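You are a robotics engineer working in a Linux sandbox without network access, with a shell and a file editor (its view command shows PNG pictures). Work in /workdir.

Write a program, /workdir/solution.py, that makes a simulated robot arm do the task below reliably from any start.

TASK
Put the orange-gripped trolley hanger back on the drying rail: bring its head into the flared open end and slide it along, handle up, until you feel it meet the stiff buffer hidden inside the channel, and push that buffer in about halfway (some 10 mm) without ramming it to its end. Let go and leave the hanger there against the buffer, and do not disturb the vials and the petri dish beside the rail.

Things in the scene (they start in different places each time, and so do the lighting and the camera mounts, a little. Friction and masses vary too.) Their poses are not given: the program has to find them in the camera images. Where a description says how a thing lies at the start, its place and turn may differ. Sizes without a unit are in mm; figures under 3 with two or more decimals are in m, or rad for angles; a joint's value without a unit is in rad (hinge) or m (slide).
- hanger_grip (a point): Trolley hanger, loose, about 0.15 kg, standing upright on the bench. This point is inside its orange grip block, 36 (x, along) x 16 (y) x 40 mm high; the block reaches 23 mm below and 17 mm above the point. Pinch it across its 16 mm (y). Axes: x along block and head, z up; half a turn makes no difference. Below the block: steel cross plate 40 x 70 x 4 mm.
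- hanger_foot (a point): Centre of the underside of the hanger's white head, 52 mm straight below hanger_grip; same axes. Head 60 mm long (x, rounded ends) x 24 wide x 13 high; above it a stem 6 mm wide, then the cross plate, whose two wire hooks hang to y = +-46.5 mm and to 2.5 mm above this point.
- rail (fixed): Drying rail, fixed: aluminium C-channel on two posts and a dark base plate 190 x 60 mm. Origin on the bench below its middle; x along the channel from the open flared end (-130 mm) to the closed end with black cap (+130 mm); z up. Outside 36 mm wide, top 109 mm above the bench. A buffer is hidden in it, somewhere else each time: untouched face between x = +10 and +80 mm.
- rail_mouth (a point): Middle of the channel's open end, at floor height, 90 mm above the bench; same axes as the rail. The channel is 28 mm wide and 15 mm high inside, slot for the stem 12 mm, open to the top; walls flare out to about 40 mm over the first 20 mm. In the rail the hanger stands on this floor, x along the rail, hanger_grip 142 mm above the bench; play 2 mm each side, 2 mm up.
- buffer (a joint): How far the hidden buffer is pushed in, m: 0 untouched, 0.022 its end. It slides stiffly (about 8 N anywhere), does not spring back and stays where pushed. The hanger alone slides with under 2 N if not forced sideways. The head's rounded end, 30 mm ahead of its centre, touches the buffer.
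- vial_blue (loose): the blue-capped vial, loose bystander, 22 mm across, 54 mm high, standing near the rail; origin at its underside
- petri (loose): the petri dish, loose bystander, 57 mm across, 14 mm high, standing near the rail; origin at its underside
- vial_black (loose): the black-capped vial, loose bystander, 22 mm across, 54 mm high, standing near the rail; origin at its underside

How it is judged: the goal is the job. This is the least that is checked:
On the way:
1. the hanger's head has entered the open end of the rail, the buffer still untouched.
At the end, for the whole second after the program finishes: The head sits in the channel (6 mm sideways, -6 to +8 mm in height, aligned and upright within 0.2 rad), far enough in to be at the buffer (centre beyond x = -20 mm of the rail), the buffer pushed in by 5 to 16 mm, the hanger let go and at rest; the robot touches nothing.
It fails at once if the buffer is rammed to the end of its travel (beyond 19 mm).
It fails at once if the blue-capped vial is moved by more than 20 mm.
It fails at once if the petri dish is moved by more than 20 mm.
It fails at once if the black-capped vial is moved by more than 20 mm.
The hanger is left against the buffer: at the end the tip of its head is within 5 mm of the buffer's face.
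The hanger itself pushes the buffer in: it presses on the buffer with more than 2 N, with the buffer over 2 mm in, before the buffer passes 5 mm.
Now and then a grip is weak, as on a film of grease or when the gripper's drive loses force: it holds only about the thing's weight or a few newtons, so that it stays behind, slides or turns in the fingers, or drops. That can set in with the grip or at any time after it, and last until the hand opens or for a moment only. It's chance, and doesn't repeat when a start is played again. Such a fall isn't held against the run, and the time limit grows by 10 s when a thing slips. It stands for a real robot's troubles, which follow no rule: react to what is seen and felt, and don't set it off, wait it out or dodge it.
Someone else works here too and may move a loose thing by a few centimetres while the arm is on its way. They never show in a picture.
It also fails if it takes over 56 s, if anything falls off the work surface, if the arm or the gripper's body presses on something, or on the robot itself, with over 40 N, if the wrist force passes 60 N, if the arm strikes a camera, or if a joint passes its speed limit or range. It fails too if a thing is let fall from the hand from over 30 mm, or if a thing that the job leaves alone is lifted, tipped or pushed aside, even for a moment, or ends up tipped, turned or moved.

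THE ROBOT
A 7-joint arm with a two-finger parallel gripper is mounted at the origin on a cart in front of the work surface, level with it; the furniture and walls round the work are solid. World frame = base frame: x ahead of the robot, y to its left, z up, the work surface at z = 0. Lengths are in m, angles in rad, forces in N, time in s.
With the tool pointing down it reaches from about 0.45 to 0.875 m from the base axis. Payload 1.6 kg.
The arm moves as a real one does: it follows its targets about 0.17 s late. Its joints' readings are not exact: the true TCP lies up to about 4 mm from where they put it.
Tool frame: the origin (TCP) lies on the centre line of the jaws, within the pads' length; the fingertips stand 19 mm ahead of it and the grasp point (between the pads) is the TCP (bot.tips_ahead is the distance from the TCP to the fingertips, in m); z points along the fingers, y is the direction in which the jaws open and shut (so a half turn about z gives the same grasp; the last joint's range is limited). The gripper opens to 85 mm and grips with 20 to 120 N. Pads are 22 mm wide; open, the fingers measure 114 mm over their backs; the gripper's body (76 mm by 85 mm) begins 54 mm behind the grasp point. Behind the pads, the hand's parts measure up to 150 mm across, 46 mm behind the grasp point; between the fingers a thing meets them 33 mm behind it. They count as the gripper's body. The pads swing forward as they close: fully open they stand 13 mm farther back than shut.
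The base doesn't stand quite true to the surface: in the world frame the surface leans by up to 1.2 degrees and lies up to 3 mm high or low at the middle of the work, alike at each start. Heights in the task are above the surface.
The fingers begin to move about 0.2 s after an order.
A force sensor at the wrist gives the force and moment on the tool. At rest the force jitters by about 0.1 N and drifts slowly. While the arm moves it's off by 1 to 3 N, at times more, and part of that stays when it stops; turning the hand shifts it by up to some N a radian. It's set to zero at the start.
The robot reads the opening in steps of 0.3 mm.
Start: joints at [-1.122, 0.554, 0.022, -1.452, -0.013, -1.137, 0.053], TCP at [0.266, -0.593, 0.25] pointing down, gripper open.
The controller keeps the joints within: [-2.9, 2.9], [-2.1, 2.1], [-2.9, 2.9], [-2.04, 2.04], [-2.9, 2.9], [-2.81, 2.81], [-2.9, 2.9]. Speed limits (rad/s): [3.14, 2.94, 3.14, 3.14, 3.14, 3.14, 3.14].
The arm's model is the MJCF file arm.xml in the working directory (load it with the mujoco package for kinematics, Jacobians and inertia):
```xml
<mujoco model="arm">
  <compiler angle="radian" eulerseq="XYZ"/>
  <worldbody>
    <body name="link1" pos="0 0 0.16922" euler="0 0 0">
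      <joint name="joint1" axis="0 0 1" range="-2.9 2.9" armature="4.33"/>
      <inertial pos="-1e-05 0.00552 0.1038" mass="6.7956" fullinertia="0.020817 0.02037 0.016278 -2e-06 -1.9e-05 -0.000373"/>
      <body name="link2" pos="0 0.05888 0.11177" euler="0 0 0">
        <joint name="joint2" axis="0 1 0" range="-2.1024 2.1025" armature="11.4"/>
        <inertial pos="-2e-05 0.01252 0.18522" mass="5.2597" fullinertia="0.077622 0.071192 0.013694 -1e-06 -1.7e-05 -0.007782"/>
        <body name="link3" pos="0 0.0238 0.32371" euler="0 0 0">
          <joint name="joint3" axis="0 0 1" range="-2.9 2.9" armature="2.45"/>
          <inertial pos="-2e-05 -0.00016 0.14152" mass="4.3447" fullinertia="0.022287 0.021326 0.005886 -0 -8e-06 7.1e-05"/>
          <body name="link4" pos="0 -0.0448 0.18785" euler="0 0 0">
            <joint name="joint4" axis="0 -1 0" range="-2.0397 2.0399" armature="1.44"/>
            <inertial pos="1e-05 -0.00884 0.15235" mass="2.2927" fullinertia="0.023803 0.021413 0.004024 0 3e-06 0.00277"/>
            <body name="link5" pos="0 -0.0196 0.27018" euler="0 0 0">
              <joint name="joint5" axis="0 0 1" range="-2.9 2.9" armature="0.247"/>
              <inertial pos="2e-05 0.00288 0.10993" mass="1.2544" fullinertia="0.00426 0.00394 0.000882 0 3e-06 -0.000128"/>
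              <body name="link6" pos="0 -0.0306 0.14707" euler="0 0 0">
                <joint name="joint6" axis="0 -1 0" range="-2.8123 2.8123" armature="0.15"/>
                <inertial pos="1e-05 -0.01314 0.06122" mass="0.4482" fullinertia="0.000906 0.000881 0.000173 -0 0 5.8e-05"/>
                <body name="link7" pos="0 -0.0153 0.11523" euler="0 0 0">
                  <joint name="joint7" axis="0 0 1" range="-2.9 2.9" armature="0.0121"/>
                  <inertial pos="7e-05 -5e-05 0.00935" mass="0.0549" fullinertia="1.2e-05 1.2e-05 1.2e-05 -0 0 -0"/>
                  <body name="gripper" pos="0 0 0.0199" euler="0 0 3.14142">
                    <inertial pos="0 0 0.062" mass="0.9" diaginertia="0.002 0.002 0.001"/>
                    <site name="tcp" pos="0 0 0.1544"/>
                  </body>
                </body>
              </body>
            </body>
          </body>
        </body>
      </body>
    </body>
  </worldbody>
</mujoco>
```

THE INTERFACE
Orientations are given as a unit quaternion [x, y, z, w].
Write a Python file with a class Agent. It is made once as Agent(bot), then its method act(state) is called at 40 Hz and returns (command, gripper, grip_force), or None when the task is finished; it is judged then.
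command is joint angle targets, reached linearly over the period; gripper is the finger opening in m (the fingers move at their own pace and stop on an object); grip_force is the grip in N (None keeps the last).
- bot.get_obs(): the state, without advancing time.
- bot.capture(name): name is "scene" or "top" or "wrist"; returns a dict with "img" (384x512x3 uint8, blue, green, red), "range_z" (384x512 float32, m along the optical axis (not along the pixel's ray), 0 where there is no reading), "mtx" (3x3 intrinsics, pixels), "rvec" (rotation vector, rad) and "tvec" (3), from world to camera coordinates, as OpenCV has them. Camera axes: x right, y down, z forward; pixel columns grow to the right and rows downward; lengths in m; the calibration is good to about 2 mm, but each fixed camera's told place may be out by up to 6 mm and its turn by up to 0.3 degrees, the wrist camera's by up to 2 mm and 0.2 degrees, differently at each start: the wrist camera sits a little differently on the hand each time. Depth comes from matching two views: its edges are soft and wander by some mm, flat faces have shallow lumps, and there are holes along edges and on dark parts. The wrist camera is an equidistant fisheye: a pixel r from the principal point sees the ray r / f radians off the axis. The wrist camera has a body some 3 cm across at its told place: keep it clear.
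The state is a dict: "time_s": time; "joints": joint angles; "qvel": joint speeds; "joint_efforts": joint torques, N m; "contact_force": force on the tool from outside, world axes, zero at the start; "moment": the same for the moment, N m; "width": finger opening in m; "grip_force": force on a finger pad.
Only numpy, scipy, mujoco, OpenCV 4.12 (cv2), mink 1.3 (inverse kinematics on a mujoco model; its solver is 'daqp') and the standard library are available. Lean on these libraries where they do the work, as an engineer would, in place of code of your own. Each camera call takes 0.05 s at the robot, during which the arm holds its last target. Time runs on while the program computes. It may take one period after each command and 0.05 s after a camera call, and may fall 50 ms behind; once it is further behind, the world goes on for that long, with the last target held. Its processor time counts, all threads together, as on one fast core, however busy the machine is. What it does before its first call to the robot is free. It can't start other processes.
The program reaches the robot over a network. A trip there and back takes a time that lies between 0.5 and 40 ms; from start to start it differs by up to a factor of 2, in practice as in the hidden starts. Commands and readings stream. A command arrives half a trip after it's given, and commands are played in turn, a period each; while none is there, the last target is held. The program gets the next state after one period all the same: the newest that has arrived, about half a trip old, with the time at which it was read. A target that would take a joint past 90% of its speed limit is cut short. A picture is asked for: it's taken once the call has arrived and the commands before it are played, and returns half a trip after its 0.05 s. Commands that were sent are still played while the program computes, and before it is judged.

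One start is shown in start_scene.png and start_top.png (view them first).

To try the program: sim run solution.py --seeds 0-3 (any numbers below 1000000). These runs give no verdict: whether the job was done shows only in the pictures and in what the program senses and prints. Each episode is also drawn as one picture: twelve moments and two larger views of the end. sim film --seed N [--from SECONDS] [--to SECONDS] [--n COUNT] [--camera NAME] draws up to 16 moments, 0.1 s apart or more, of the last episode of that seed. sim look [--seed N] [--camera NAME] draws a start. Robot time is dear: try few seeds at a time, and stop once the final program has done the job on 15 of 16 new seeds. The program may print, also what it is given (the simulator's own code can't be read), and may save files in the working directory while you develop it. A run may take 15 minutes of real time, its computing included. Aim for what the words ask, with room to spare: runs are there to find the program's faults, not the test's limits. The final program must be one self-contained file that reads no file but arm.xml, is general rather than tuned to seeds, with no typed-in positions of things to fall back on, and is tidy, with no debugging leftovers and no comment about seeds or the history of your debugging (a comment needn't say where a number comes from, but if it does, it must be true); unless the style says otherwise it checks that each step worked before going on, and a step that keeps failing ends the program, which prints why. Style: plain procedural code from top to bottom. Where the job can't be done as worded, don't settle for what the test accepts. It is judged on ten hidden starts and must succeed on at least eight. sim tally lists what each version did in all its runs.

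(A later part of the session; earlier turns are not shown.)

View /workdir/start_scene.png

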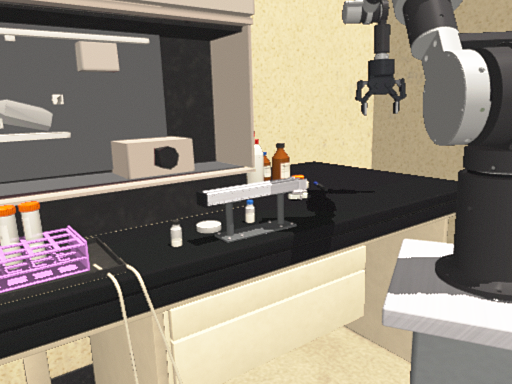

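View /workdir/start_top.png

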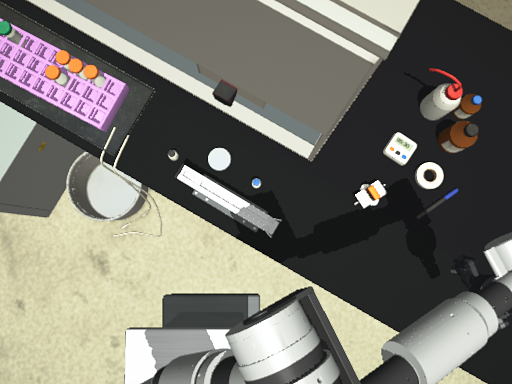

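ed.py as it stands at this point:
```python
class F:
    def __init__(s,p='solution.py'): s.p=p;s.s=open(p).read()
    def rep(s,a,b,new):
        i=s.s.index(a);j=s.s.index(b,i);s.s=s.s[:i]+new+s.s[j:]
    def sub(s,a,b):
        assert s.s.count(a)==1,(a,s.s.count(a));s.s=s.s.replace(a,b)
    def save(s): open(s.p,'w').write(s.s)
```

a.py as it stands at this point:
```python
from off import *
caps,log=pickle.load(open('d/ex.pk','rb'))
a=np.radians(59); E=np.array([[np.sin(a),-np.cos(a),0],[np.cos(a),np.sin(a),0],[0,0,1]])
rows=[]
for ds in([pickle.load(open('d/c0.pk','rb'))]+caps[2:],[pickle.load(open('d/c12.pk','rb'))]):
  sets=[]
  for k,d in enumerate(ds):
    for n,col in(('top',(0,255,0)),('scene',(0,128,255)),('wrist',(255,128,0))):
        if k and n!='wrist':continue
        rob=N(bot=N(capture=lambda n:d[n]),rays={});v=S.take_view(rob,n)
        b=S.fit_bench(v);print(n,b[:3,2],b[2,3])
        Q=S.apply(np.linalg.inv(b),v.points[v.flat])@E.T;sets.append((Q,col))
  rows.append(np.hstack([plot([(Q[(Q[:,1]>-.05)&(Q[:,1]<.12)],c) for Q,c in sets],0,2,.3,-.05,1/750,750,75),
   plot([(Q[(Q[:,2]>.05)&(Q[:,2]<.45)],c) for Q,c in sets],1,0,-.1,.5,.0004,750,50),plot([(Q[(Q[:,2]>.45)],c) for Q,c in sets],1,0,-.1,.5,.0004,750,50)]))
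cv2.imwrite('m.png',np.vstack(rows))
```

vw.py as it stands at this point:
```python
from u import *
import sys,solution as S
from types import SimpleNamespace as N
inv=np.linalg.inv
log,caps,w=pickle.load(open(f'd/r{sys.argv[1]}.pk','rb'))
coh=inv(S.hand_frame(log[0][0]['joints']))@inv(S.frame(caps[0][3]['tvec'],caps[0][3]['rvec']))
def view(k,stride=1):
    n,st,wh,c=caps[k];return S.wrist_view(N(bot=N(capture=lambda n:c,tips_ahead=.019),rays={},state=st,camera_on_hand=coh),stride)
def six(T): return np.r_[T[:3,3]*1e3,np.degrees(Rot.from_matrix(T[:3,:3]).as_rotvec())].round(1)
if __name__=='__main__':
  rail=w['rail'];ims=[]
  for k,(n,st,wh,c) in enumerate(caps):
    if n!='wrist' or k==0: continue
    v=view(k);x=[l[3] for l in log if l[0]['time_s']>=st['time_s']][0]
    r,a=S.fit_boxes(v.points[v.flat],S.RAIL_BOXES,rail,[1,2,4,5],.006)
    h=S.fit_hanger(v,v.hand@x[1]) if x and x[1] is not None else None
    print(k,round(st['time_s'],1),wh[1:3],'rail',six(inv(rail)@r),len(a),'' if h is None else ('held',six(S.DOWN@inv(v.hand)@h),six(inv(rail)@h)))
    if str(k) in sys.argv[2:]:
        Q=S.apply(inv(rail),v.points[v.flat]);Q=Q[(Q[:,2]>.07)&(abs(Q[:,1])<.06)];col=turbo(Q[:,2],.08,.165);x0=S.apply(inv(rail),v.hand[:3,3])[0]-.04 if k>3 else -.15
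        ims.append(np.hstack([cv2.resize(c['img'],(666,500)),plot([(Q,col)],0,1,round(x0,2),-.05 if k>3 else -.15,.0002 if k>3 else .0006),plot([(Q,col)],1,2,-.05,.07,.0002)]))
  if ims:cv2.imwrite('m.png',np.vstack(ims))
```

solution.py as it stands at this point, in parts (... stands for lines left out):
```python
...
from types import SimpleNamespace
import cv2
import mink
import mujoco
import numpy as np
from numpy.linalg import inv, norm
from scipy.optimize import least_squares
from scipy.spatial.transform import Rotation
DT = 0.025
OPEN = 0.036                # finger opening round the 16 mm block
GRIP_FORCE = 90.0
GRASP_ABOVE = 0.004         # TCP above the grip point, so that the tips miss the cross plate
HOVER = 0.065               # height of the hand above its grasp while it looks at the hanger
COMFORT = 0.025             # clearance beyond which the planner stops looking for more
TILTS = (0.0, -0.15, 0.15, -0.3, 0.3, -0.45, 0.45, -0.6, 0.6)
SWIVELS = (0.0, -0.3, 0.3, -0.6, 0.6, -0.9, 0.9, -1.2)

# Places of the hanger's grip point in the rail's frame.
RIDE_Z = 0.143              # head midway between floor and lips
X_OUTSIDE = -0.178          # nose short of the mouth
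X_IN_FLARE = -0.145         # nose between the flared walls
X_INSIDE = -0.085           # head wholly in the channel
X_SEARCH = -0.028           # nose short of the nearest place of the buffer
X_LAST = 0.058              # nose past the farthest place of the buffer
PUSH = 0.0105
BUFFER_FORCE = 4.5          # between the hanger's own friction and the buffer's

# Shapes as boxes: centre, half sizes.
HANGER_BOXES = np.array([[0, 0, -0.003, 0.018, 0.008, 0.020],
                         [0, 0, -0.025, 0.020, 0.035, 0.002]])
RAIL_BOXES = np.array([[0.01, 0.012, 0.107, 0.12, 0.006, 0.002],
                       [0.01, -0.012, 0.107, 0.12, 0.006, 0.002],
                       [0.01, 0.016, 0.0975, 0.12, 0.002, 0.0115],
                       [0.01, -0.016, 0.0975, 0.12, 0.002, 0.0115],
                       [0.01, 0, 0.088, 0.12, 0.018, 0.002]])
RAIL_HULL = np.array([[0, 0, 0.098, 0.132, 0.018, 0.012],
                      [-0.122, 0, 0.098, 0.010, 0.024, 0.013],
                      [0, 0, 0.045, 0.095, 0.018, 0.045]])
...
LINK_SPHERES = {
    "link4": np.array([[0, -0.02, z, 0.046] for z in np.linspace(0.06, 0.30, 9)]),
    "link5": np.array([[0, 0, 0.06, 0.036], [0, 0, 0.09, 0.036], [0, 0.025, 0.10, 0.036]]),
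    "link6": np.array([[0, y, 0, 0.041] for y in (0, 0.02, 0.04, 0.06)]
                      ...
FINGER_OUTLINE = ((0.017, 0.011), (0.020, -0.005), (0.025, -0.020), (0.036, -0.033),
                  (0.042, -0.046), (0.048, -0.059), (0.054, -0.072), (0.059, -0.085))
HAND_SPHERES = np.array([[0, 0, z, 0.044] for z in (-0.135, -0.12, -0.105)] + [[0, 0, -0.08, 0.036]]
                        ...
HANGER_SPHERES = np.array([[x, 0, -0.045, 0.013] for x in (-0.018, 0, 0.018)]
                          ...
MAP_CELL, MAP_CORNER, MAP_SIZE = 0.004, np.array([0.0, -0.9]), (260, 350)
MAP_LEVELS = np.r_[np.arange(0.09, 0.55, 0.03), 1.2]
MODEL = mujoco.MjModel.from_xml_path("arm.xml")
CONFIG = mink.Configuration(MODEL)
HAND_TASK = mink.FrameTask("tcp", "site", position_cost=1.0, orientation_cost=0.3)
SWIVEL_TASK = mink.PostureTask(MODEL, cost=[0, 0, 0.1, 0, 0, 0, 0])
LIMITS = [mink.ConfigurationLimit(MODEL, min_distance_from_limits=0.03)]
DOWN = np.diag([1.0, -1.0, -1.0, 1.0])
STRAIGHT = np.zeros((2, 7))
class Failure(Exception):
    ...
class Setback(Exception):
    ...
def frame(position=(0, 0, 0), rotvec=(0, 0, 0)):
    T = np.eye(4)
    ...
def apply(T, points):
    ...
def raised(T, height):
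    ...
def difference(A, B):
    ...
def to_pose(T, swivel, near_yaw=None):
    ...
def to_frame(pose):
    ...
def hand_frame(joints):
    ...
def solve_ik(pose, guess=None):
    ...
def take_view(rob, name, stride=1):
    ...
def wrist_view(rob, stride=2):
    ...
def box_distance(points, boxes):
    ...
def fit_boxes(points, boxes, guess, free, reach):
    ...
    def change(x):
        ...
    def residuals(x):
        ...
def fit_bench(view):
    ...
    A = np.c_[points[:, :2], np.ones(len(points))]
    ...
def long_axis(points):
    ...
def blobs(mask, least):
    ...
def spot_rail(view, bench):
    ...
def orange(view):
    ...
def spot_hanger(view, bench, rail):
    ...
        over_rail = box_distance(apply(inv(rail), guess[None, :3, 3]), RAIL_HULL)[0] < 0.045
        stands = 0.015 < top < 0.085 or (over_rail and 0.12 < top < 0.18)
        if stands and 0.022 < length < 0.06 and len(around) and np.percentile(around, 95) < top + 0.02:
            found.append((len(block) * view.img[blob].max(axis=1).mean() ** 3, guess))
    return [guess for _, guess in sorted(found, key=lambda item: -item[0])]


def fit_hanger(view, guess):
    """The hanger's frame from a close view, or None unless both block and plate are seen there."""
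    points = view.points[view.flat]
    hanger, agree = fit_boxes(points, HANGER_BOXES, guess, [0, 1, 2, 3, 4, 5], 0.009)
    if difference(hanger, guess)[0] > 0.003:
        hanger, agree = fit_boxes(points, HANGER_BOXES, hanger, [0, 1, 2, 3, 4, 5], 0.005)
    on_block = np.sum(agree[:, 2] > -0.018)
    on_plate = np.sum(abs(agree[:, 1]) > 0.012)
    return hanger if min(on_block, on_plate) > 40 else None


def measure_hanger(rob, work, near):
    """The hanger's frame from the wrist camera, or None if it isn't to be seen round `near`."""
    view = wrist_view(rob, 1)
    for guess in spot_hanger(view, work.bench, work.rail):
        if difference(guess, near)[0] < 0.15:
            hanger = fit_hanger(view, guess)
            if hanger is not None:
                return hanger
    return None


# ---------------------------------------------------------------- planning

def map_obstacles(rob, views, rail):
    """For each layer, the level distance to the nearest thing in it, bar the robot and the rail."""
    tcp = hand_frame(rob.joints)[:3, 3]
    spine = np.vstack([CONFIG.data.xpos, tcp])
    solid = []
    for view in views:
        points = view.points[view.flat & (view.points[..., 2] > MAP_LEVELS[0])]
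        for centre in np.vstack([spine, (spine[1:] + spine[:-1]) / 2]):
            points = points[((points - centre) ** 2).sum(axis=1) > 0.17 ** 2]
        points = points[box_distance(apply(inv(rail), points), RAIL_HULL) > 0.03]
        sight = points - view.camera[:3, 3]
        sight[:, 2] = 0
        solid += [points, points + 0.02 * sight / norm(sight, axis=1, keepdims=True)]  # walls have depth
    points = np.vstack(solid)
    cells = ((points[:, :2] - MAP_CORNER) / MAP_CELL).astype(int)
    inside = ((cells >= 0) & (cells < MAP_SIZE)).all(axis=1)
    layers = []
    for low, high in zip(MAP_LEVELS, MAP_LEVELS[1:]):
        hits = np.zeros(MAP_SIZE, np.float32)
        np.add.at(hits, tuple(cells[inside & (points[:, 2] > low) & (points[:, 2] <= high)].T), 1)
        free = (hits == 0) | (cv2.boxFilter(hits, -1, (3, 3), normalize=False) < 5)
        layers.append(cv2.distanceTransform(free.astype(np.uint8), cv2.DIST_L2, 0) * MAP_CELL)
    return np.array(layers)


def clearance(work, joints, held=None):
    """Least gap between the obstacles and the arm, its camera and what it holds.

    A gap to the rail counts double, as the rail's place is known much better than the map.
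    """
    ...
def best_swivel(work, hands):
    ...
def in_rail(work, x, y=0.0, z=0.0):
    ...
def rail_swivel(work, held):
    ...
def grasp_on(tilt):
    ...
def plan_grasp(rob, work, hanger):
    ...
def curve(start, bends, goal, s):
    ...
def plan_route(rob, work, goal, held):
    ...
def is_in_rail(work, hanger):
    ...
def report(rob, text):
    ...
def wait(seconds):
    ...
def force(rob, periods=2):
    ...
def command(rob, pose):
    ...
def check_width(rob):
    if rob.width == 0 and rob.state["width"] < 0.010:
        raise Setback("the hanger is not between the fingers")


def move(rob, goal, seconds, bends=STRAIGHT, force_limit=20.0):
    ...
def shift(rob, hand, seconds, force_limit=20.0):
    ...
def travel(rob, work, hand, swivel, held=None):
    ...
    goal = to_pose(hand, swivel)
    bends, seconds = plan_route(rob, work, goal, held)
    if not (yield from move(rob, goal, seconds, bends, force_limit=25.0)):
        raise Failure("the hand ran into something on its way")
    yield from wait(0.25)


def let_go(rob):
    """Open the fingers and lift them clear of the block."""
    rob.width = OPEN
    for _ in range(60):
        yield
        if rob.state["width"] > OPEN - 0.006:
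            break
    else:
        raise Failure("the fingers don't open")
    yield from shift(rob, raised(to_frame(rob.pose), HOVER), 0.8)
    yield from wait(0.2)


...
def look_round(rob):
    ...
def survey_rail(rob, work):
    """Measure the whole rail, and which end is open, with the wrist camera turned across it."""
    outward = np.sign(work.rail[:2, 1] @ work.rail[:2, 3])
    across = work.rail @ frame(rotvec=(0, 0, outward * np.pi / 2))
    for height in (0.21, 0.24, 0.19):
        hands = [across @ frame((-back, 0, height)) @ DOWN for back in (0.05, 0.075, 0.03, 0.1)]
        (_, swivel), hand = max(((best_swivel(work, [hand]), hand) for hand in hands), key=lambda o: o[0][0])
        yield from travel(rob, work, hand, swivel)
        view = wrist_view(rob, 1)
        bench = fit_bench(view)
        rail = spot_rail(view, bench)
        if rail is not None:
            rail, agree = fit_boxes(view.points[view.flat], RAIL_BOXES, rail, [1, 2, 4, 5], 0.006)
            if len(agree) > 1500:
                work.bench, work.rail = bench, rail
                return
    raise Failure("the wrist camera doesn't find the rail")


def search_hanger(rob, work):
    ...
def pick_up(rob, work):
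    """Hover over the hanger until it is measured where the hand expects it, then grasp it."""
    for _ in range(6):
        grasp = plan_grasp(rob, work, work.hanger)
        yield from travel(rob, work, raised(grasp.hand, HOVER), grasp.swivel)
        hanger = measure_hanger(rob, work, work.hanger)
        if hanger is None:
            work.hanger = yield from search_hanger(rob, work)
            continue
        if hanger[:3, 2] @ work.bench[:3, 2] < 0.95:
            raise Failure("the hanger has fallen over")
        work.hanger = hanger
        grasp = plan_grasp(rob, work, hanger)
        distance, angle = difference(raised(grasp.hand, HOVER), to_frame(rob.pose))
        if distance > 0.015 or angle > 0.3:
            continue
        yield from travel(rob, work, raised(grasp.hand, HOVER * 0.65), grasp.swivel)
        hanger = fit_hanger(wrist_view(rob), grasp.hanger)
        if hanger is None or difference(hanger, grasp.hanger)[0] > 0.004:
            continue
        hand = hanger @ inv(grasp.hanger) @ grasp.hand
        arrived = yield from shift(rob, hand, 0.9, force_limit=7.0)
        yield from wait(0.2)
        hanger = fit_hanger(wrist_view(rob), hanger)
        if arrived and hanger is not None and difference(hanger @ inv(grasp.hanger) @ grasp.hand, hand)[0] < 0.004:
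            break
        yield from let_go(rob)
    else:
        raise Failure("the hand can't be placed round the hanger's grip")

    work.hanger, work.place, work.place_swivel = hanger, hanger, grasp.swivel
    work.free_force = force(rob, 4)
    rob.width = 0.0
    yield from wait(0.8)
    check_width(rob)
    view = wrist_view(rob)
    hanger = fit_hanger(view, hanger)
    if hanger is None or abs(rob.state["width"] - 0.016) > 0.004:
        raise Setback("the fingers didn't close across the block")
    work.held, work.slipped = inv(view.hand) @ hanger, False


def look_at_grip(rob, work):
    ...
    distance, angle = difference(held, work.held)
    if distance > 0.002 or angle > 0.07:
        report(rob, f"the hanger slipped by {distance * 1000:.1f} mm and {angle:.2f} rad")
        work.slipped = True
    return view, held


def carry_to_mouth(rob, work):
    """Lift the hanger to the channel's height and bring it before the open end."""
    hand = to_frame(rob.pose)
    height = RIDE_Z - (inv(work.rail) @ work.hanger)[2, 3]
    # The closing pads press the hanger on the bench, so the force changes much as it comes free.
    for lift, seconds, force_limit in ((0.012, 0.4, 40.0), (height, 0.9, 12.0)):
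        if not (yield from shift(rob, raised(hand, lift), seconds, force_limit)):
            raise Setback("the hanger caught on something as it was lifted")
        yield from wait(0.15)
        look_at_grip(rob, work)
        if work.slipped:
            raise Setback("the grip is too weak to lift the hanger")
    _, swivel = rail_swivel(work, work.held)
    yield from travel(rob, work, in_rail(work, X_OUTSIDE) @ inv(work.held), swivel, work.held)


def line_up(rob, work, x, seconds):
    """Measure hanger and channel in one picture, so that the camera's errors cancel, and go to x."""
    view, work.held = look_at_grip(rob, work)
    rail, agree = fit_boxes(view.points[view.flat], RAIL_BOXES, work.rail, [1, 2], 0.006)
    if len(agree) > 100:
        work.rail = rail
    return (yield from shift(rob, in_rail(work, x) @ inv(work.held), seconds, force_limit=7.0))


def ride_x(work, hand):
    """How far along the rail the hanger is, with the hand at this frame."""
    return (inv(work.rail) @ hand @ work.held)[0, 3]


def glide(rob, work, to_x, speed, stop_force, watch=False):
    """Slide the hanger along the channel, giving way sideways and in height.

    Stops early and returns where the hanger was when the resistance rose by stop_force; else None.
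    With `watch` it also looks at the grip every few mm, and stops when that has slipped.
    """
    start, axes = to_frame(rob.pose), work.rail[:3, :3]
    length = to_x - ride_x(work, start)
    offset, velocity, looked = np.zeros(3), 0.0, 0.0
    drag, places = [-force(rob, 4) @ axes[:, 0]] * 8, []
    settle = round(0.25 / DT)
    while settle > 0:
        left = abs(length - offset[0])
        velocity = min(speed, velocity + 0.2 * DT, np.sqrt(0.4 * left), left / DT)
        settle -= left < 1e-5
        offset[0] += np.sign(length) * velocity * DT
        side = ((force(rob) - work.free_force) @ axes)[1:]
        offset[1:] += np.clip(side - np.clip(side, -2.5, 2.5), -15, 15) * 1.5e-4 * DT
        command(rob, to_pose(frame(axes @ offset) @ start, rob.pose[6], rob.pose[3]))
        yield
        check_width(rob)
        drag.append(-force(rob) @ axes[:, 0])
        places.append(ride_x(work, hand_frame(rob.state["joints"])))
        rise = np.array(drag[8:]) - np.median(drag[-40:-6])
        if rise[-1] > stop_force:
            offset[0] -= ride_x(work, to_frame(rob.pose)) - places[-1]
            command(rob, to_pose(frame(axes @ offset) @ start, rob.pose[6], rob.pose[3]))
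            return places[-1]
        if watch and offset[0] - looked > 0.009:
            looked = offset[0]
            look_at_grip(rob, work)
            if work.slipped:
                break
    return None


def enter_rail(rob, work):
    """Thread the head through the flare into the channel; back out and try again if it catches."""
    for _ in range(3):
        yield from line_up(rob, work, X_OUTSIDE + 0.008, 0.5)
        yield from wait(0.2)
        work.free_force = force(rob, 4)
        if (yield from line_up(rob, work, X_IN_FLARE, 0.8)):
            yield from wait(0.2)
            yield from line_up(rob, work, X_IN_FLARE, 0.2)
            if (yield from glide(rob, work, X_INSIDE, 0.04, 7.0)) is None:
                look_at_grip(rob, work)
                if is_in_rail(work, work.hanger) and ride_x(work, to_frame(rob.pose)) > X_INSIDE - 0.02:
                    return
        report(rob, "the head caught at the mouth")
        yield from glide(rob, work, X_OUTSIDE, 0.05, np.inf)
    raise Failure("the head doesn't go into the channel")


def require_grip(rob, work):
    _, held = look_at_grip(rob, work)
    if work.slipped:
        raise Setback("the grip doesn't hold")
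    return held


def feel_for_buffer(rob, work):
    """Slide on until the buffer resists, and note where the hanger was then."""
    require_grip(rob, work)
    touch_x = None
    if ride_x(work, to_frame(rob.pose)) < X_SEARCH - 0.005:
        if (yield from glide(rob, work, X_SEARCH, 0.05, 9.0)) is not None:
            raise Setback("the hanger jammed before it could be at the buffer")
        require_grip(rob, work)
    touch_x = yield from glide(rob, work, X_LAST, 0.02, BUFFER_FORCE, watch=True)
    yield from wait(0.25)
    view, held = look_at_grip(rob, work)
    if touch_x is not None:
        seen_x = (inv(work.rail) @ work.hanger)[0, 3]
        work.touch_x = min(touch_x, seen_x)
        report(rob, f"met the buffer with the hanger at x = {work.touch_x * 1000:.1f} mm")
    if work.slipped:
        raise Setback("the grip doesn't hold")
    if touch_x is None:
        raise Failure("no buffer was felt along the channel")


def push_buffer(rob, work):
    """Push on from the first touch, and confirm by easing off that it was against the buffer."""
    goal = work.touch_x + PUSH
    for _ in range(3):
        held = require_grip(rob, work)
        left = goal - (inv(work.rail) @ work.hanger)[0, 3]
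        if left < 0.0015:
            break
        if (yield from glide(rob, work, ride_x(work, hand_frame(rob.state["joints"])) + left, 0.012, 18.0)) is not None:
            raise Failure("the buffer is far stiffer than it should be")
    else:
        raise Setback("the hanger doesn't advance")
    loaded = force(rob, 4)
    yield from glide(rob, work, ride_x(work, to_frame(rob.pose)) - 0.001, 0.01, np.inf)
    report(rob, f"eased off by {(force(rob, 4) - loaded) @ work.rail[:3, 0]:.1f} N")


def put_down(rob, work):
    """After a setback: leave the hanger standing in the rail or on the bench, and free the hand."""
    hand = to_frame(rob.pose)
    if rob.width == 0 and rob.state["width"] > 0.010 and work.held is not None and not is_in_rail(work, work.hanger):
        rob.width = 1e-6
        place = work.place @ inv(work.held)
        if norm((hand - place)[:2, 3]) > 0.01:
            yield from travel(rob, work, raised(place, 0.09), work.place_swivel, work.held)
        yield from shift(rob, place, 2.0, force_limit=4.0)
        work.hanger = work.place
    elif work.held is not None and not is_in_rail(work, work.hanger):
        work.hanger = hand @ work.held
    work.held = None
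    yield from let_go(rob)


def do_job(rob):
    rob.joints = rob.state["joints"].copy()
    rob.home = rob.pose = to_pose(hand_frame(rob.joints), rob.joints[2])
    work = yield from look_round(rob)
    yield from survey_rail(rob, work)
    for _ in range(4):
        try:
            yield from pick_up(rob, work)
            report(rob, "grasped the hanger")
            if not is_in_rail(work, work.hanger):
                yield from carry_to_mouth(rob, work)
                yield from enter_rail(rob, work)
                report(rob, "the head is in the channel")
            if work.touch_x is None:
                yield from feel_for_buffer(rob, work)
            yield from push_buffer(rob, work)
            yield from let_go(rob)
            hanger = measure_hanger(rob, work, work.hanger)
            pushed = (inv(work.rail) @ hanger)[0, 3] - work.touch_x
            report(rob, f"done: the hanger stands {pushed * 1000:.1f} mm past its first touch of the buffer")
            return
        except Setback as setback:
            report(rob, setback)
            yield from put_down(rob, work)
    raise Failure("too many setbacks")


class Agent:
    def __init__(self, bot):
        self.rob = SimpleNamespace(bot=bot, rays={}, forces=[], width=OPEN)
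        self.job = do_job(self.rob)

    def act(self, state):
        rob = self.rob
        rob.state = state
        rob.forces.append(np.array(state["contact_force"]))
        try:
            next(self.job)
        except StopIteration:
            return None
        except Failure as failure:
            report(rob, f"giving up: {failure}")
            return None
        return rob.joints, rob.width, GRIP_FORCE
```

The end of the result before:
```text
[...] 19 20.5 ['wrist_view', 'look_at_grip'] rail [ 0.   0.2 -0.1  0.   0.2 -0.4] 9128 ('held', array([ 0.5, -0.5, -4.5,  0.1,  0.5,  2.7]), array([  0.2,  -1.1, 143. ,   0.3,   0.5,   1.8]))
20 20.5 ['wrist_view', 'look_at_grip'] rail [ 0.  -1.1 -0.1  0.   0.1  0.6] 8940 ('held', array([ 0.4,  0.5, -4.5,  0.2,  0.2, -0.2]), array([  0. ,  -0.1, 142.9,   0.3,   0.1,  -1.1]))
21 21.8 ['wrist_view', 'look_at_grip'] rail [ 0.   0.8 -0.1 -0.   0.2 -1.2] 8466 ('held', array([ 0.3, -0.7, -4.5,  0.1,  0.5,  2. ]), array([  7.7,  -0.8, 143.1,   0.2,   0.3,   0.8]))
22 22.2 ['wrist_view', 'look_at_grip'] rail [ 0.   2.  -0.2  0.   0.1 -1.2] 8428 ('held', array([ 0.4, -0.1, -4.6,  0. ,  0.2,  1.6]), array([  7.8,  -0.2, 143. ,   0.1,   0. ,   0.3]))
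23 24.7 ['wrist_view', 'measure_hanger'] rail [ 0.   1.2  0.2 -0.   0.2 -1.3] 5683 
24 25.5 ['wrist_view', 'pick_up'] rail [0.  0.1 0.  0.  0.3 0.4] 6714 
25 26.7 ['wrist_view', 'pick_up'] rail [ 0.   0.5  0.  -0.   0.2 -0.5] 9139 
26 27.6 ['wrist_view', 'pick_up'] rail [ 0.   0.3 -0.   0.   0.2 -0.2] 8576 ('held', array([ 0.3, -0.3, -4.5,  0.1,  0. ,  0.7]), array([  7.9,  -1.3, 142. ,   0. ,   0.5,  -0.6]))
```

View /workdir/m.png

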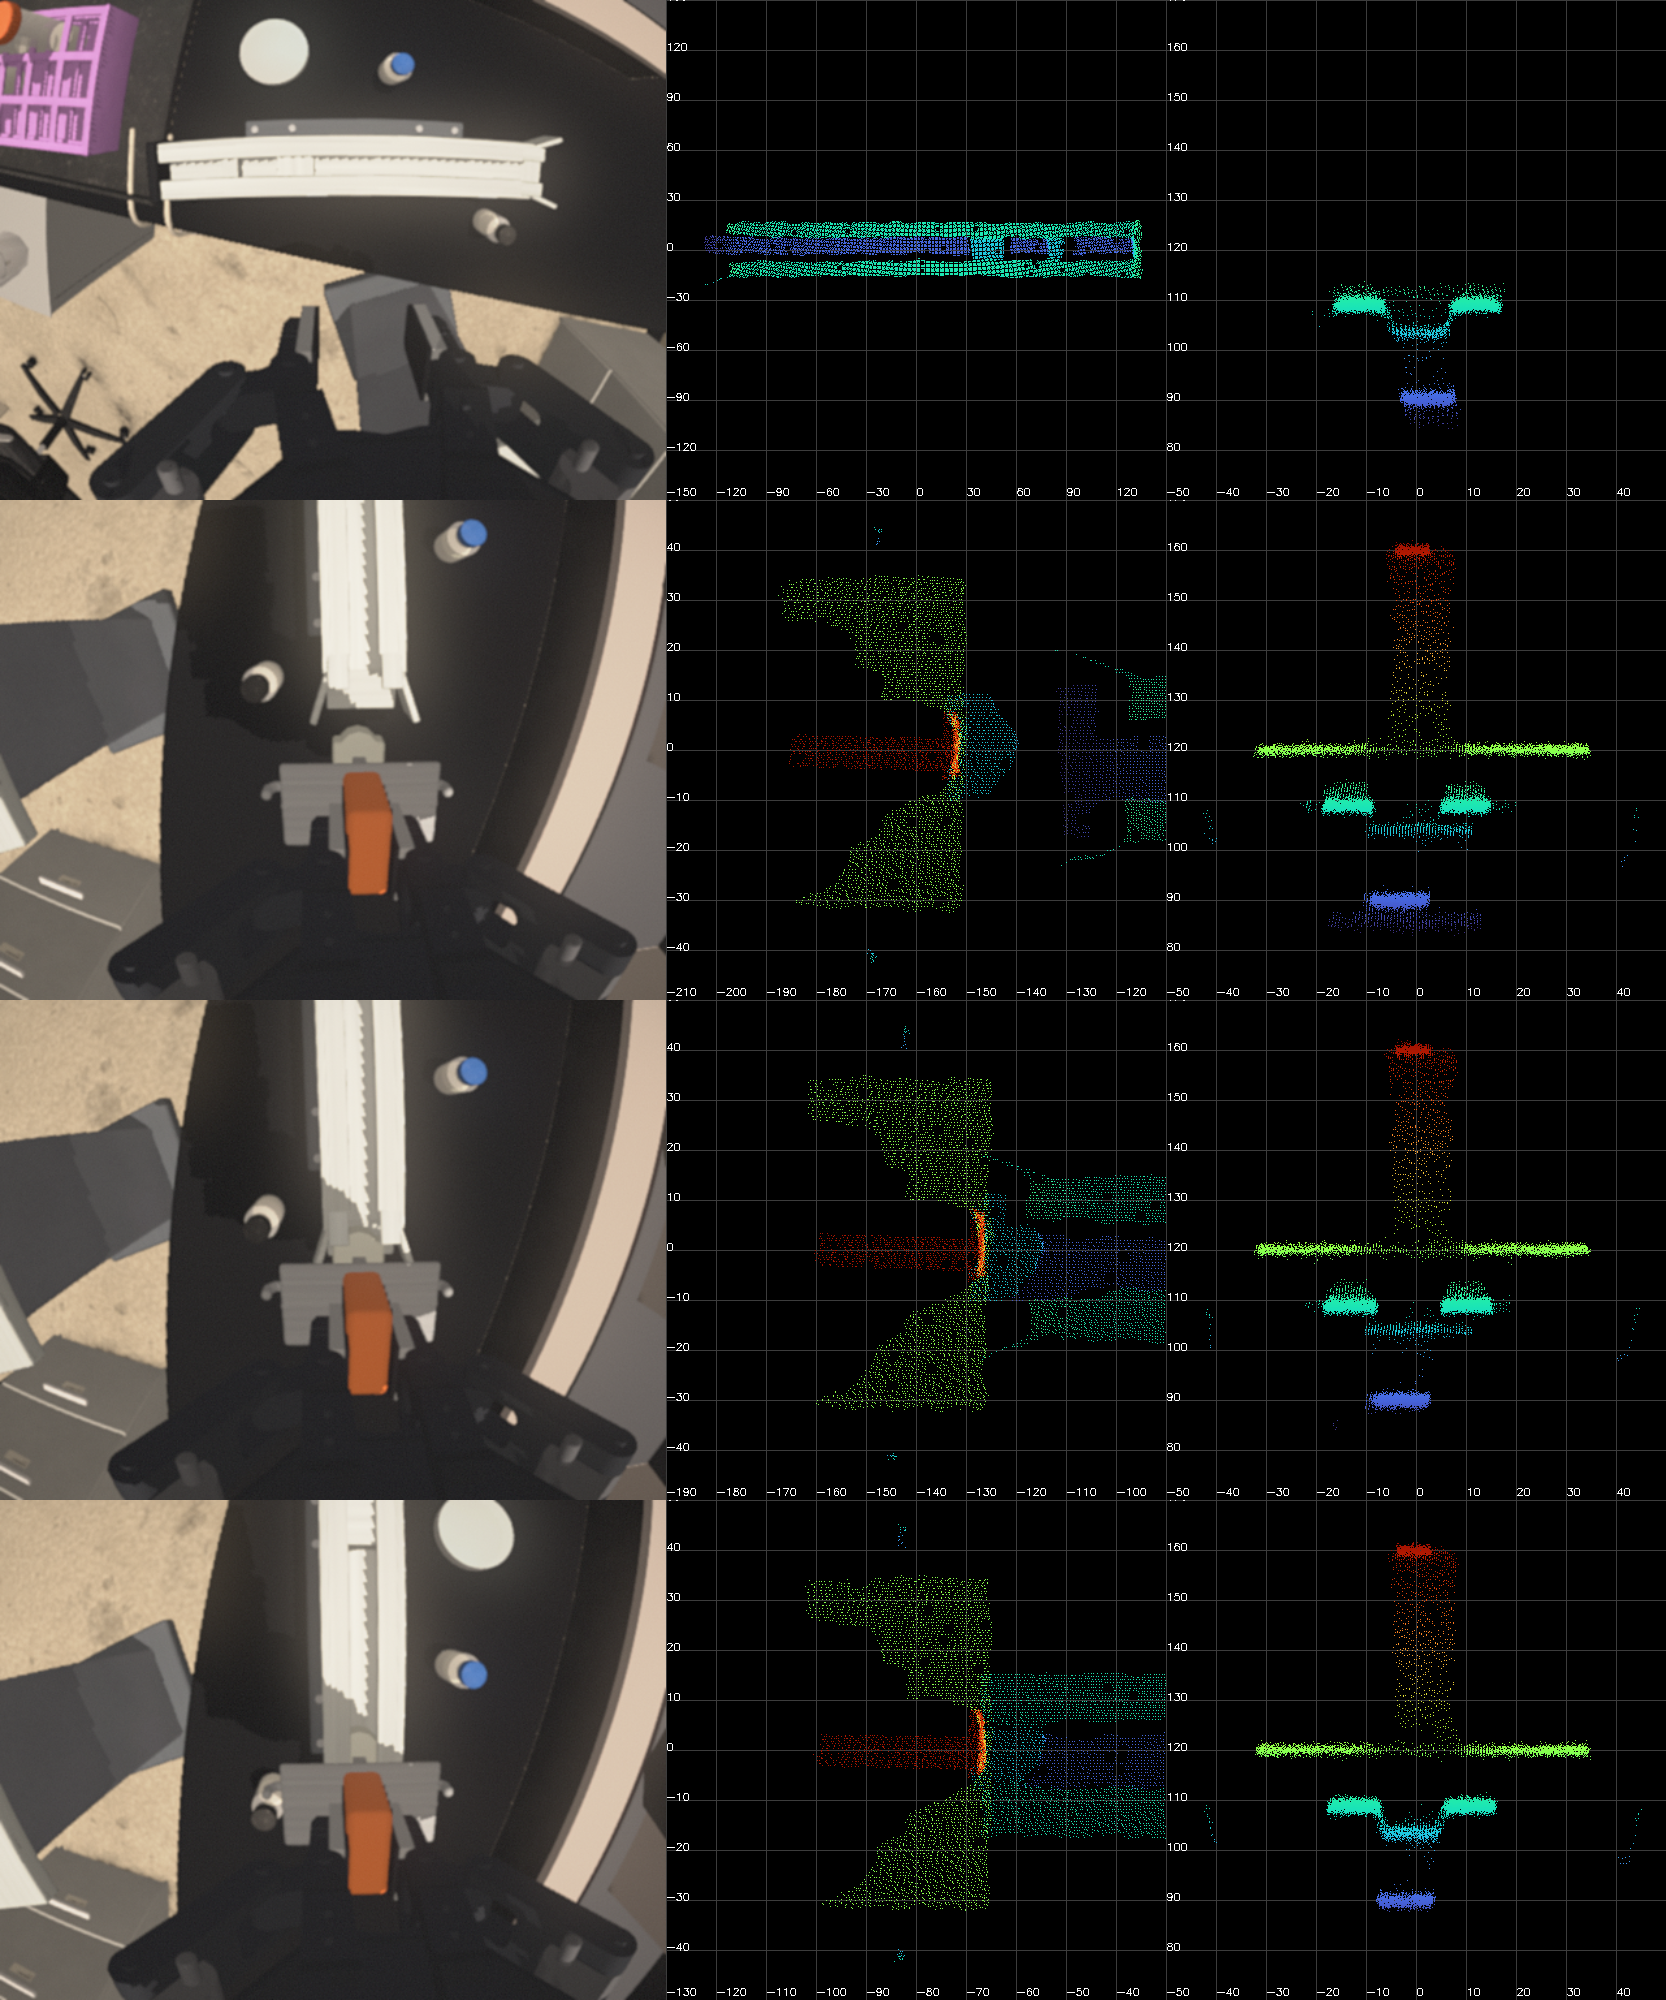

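```bash
cd /workdir; python - <<'E'
from ed import F
f=F()
f.rep("def fit_hanger","def measure_hanger",'''def fit_hanger(view, guess):
    """The hanger's frame from a close view, or None unless both block and plate are seen there.

    The faces give height and lean; the outline of the cross plate gives heading and place.
    """
    near = view.flat & (norm(view.points - guess[:3, 3], axis=2) < 0.075)
    points = view.points[near]
    hanger, _ = fit_boxes(points, HANGER_BOXES, guess, [0, 1, 2, 3, 4, 5], 0.012)
    x, y, z = apply(inv(hanger), points).T
    level = np.zeros_like(near)
    level[near] = (abs(z + 0.023) < 0.002) & (abs(x) < 0.045) & (abs(y) < 0.055)
    parts = blobs(level, max(30, level.sum() // 8))
    if not parts:
        return None
    plate = view.points[np.any(parts, axis=0)]
    middle, heading, length, _ = long_axis(apply(inv(hanger), plate))
    if not 0.061 < length < 0.076:
        return None
    hanger = hanger @ frame((*middle, 0), (0, 0, heading % np.pi - np.pi / 2))
    facing = np.sign((inv(hanger) @ view.camera)[0, 3])
    near_edge = np.percentile(facing * apply(inv(hanger), plate)[:, 0], 99)
    hanger = hanger @ frame((facing * (near_edge - 0.019), 0, 0))
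    hanger, agree = fit_boxes(points, HANGER_BOXES, hanger, [0, 2, 3, 4], 0.004)
    return hanger if np.sum(agree[:, 2] > -0.018) > 40 else None


def fit_rail(view, guess, whole):
    """The rail's frame from a close view, or None; its slope and heading too if it is seen whole.

    The faces give the height; the line midway between the lips' outer edges gives the rest.
    """
    points = view.points[view.flat]
    rail, agree = fit_boxes(points, RAIL_BOXES, guess, [2, 4] if whole else [2], 0.006)
    x, y, z = apply(inv(rail), points).T
    lips = (abs(z - 0.109) < 0.002) & (abs(y) < 0.028)
    x, y = x[lips], y[lips]
    middles = []
    for station in np.arange(-0.1, 0.121, 0.005):
        across = y[abs(x - station) < 0.0025]
        if len(across) > 8 and 0.029 < np.ptp(across) < 0.039:
            middles.append((station, (across.min() + across.max()) / 2))
    if len(middles) < (25 if whole else 3):
        return None
    x, y = np.transpose(middles)
    heading, offset = np.polyfit(x, y, 1) if whole else (0.0, np.median(y))
    return rail @ frame((0, offset, 0), (0, 0, heading))


''')
f.sub("rail, agree = fit_boxes(points, RAIL_BOXES, guess","rail, _ = fit_boxes(points, RAIL_BOXES, guess")
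f.rep("        if rail is not None:\n            rail, agree","    raise Failure(\"the wrist camera",'''        rail = None if rail is None else fit_rail(view, rail, whole=True)
        if rail is not None:
            work.bench, work.rail = bench, rail
            return
''')
f.rep("    work.held, work.slipped = inv(view","def carry_to_mouth",'''    work.held, work.slipped = in_jaws(view, hanger), False


def in_jaws(view, hanger):
    """The hanger's frame in the hand's, given that the pads hold the block square."""
    held = inv(view.hand) @ hanger
    return frame(held[:3, 3], (0, np.arctan2(-held[2, 0], held[0, 0]), 0)) @ DOWN


def look_at_grip(rob, work):
    """Measure the hanger in the hand and note if it has slipped; return the view and its frame there."""
    view = wrist_view(rob)
    for drop in (0.0, 0.014):
        hanger = fit_hanger(view, raised(view.hand @ work.held, -drop))
        if hanger is not None:
            break
    else:
        raise Setback("the hanger has slid out of the grasp")
    work.hanger, held = hanger, in_jaws(view, hanger)
    distance, angle = difference(held, work.held)
    if distance > 0.002 or angle > 0.07:
        report(rob, f"the hanger slipped by {distance * 1000:.1f} mm and {angle:.2f} rad")
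        work.held, work.slipped = held, True
    return view, held


''')
f.rep("def line_up","def ride_x",'''def line_up(rob, work, x, seconds, force_limit=7.0):
    """Measure hanger and channel in one picture, so that the camera's errors cancel, and go to x."""
    view, work.held = look_at_grip(rob, work)
    rail = fit_rail(view, work.rail, whole=False)
    if rail is not None:
        work.rail = rail
    return (yield from shift(rob, in_rail(work, x) @ inv(work.held), seconds, force_limit))


''')
f.sub("np.clip(side - np.clip(side, -2.5, 2.5), -15, 15) * 1.5e-4 * DT","np.clip(side - np.clip(side, -1.5, 1.5), -10, 10) * 3e-4 * DT")
f.rep("def enter_rail","class Agent",'''def enter_rail(rob, work):
    """Thread the head through the flare into the channel; back out and try again if it catches."""
    for _ in range(3):
        work.free_force = force(rob, 4)
        yield from line_up(rob, work, X_OUTSIDE + 0.010, 0.5)
        if (yield from line_up(rob, work, X_IN_FLARE, 0.7)):
            if (yield from glide(rob, work, X_INSIDE, 0.04, 7.0)) is None:
                look_at_grip(rob, work)
                if is_in_rail(work, work.hanger) and rail_x(work, work.hanger) > X_SUPPORTED:
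                    return
        report(rob, "the head caught at the mouth")
        yield from glide(rob, work, X_OUTSIDE, 0.05, np.inf)
    raise Setback("the head doesn't go into the channel")


def require_grip(rob, work):
    look_at_grip(rob, work)
    if work.slipped:
        raise Setback("the grip doesn't hold")


def feel_for_buffer(rob, work):
    """Slide on until the buffer resists, and note where the hanger was then."""
    require_grip(rob, work)
    if rail_x(work, work.hanger) < X_SEARCH - 0.005:
        if (yield from glide(rob, work, X_SEARCH, 0.05, 9.0)) is not None:
            raise Setback("the hanger jammed before it could be at the buffer")
        require_grip(rob, work)
    touch_x = yield from glide(rob, work, X_LAST, 0.02, BUFFER_FORCE, watch=True)
    yield from wait(0.25)
    if touch_x is not None:
        look_at_grip(rob, work)
        work.touch_x = min(touch_x, rail_x(work, work.hanger))
        report(rob, f"met the buffer with the hanger at x = {work.touch_x * 1000:.1f} mm")
    if work.slipped:
        raise Setback("the grip doesn't hold")
    if touch_x is None:
        raise Failure("no buffer was felt along the channel")


def push_buffer(rob, work):
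    """Push until the hanger is seen far enough past its first touch; the arm gives a little under the load."""
    for _ in range(4):
        require_grip(rob, work)
        left = work.touch_x + PUSH - rail_x(work, work.hanger)
        if left < 0.0012:
            break
        to_x = ride_x(work, to_frame(rob.pose)) + left
        if (yield from glide(rob, work, to_x, 0.012, 20.0)) is not None:
            raise Failure("what the hanger met is far stiffer than the buffer")
        require_grip(rob, work)
        if left > 0.005 and (work.free_force - force(rob, 4)) @ work.rail[:3, 0] < 2.5:
            work.touch_x = None
            raise Setback("the resistance has gone, so that wasn't the buffer")
    else:
        raise Setback("the hanger doesn't advance")
    yield from shift(rob, hand_frame(rob.state["joints"]), 0.25)


def check_result(rob, work):
    """With the hand off, the hanger must stand in the channel, about a push past its first touch."""
    hanger = measure_hanger(rob, work, work.hanger)
    if hanger is None or not is_in_rail(work, hanger):
        raise Setback("the hanger isn't seen standing in the rail")
    work.hanger = hanger
    pushed = rail_x(work, hanger) - work.touch_x
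    if pushed < 0.007:
        raise Setback("the hanger stands short of its goal")
    if pushed > 0.015:
        raise Failure("the buffer went in too far")
    report(rob, f"done: the hanger stands {pushed * 1000:.1f} mm past its first touch of the buffer")


def put_down(rob, work):
    """After a setback: leave the hanger standing in the rail or on the bench, and free the hand."""
    if rob.width == OPEN:
        return
    rob.expects_block = False
    if work.held is not None:
        work.hanger = to_frame(rob.pose) @ work.held
        x, y, z = (inv(work.rail) @ work.hanger)[:3, 3]
        at_rail = x > X_OUTSIDE + 0.005 and abs(y) < 0.02 and z > RIDE_Z - 0.03
        if rob.state["width"] > 0.010 and not (at_rail and x > X_SUPPORTED):
            if at_rail:
                yield from glide(rob, work, X_OUTSIDE, 0.05, np.inf)
            place = work.place @ inv(work.held)
            if norm((to_frame(rob.pose) - place)[:2, 3]) > 0.015:
                yield from travel(rob, work, raised(place, 0.09), work.place_swivel, work.held)
            drop = rob.pose[2] - place[2, 3]
            yield from shift(rob, raised(place, -0.001), 0.4 + abs(drop) / 0.06, force_limit=5.0)
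            yield from wait(0.15)
            work.hanger = work.place
    yield from let_go(rob, work)


def do_job(rob):
    rob.joints = rob.state["joints"].copy()
    rob.home = rob.pose = to_pose(hand_frame(rob.joints), rob.joints[2])
    work = yield from look_round(rob)
    yield from survey_rail(rob, work)
    for _ in range(4):
        try:
            yield from pick_up(rob, work)
            report(rob, "grasped the hanger")
            if is_in_rail(work, work.hanger):
                yield from line_up(rob, work, rail_x(work, work.hanger) - 0.002, 0.3, force_limit=40.0)
                yield from wait(0.2)
            else:
                yield from carry_to_mouth(rob, work)
                yield from enter_rail(rob, work)
                report(rob, "the head is in the channel")
            if work.touch_x is None:
                yield from feel_for_buffer(rob, work)
            yield from push_buffer(rob, work)
            yield from let_go(rob, work)
            check_result(rob, work)
            return
        except Setback as setback:
            report(rob, setback)
            yield from put_down(rob, work)
    raise Failure("too many setbacks")


''')
f.sub("X_INSIDE = ","X_SUPPORTED = -0.110        # from here on the hanger stands in the channel by itself\nX_INSIDE = ")
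f.sub("def let_go(rob):","def let_go(rob, work):")
f.sub("    rob.width = OPEN\n","    rob.width, rob.expects_block, work.held = OPEN, False, None\n")
f.sub("        yield from let_go(rob)\n","        yield from let_go(rob, work)\n")
f.sub("if rob.width == 0 and rob.state","if rob.expects_block and rob.state")
f.sub("    rob.width = 0.0\n    yield from wait(0.8)","    rob.width, rob.expects_block = 0.0, True\n    yield from wait(0.65)")
f.sub("forces=[], width=OPEN)","forces=[], width=OPEN, expects_block=False)")
f.sub('''def ride_x(work, hand):
    """How far along the rail the hanger is, with the hand at this frame."""
    return (inv(work.rail) @ hand @ work.held)[0, 3]''','''def rail_x(work, hanger):
    return (inv(work.rail) @ hanger)[0, 3]


def ride_x(work, hand):
    """How far along the rail the held hanger is, with the hand at this frame."""
    return rail_x(work, hand @ work.held)''')
f.sub("PUSH = 0.0105","PUSH = 0.010")
f.save()
f=F('vw.py')
f.sub("r,a=S.fit_boxes(v.points[v.flat],S.RAIL_BOXES,rail,[1,2,4,5],.006)","r=S.fit_rail(v,rail,k==3)")
f.sub("six(inv(rail)@r),len(a)","None if r is None else six(inv(rail)@r)")
f.sub("v=view(k);","v=view(k,1 if k==3 else 2);")
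f.save()
E
python vw.py 14571 | head -24
```

```text
3 3.2 ['wrist_view', 'survey_rail'] rail [ 0.   0.4  0.1 -0.   0.1 -0.1] 
4 5.6 ['wrist_view', 'measure_hanger'] rail None 
5 6.5 ['wrist_view', 'pick_up'] rail None 
6 7.7 ['wrist_view', 'pick_up'] rail None 
7 8.5 ['wrist_view', 'pick_up'] rail None ('held', array([ 0.4,  1.2, -4.5,  0.1, -0.4,  2.6]), array([-486.3,   79.9,   53.3,    0. ,    0. ,  -35. ]))
8 9.2 ['wrist_view', 'look_at_grip'] rail None ('held', array([ 0.5,  1.6, -4.5, -0.1, -0.5,  4.1]), array([-485.6,   80.2,   64.4,   -0.1,    0. ,  -33.5]))
9 10.3 ['wrist_view', 'look_at_grip'] rail None ('held', array([ 0.4,  1.5, -4.5, -0.1,  0.2,  2.2]), array([-484.9,   78.8,  142. ,    0.1,    0.6,  -35.4]))
10 12.4 ['wrist_view', 'look_at_grip'] rail [ 0. -2.  0. -0.  0. -0.] ('held', array([ 0.5,  1.7, -4.5,  0.1, -0.4,  2. ]), array([-178.7,    3.3,  143.1,    0.2,   -0.2,   -0.5]))
11 13.2 ['wrist_view', 'look_at_grip'] rail [ 0.  -1.9 -0.1 -0.   0.  -0. ] ('held', array([ 0.5,  1.5, -4.5, -0. , -0.4,  3.9]), array([-170.1,    0.9,  142.9,    0. ,   -0.5,    2.2]))
12 14.3 ['wrist_view', 'look_at_grip'] rail [ 0.  -1.5  0.  -0.   0.  -0. ] ('held', array([ 0.4,  1.6, -4.5, -0.1,  0.2,  1.4]), array([-145. ,    1.2,  143.1,   -0.1,    0.4,   -0.6]))
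13 16.5 ['wrist_view', 'look_at_grip'] rail [ 0.  -0.7 -0.2 -0.   0.  -0. ] ('held', array([ 0.5,  1.6, -4.5, -0.2,  0. ,  2.5]), array([-84.9,   1.3, 142.9,  -0.2,  -0.2,   1.4]))
14 16.5 ['wrist_view', 'look_at_grip'] rail [ 0.  -0.8 -0.2 -0.   0.  -0. ] ('held', array([ 0.5,  1.5, -4.6, -0.1, -0.3,  4.2]), array([-84.9,   1.2, 142.9,  -0. ,  -0.5,   3.1]))
15 18.2 ['wrist_view', 'look_at_grip'] rail [ 0.  -0.1 -0.2 -0.   0.  -0. ] ('held', array([ 0.5,  1.3, -4.6, -0. , -0.2,  1.8]), array([-28.2,   1. , 142.8,   0. ,  -0.4,   0.7]))
16 18.8 ['wrist_view', 'look_at_grip'] rail [ 0.   0.1 -0.3 -0.   0.  -0. ] ('held', array([ 0.5,  1.6, -4.5, -0. , -0.3,  3.5]), array([-21.9,   1. , 142.9,   0. ,  -0.5,   2.5]))
17 19.4 ['wrist_view', 'look_at_grip'] rail [ 0.   0.2 -0.3 -0.   0.  -0. ] ('held', array([ 0.4,  1.4, -4.5, -0.3, -0.1,  1.4]), array([-12.8,   0.8, 142.9,  -0.2,  -0.3,   0.4]))
18 19.9 ['wrist_view', 'look_at_grip'] rail [ 0.   0.2 -0.4 -0.   0.  -0. ] ('held', array([ 0.5,  1.5, -4.6,  0. , -0. ,  2.4]), array([ -3.9,   0.9, 142.9,   0.1,  -0.2,   1.4]))
19 20.5 ['wrist_view', 'look_at_grip'] rail [ 0.   0.3 -0.3 -0.   0.  -0. ] ('held', array([ 0.4,  1.6, -4.6,  0.2,  0.1,  3.4]), array([  0.2,   1. , 142.9,   0.3,   0.1,   2.5]))
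20 20.5 ['wrist_view', 'look_at_grip'] rail [ 0.   0.4 -0.3 -0.   0.  -0. ] ('held', array([ 0.3,  1.4, -4.5,  0.1, -0.1,  2.7]), array([ -0. ,   0.8, 142.9,   0.2,  -0.1,   1.8]))
21 21.8 ['wrist_view', 'look_at_grip'] rail [ 0.   0.5 -0.3 -0.   0.  -0. ] ('held', array([ 0.4,  1.4, -4.5, -0. ,  0.3,  3.5]), array([  7.8,   1.3, 143.2,   0.1,   0.1,   2.3]))
22 22.2 ['wrist_view', 'look_at_grip'] rail [ 0.   0.6 -0.3 -0.   0.  -0. ] ('held', array([ 0.2,  1.7, -4.5,  0. ,  0.3,  2.3]), array([  7.6,   1.7, 143.1,   0.1,   0.1,   1.1]))
23 24.7 ['wrist_view', 'measure_hanger'] rail [ 0.   0.6 -0.  -0.   0.  -0. ] 
24 25.5 ['wrist_view', 'pick_up'] rail [ 0.   0.3 -0.1 -0.   0.  -0. ] 
25 26.7 ['wrist_view', 'pick_up'] rail [ 0.   0.5 -0.3 -0.   0.  -0. ] 
26 27.6 ['wrist_view', 'pick_up'] rail [ 0.   0.6 -0.2 -0.   0.  -0. ] ('held', array([ 0.2,  1.4, -4.5,  0.3, -0.2,  1.8]), array([  7.8,   0.4, 141.9,   0.2,   0.2,   0.5]))
```

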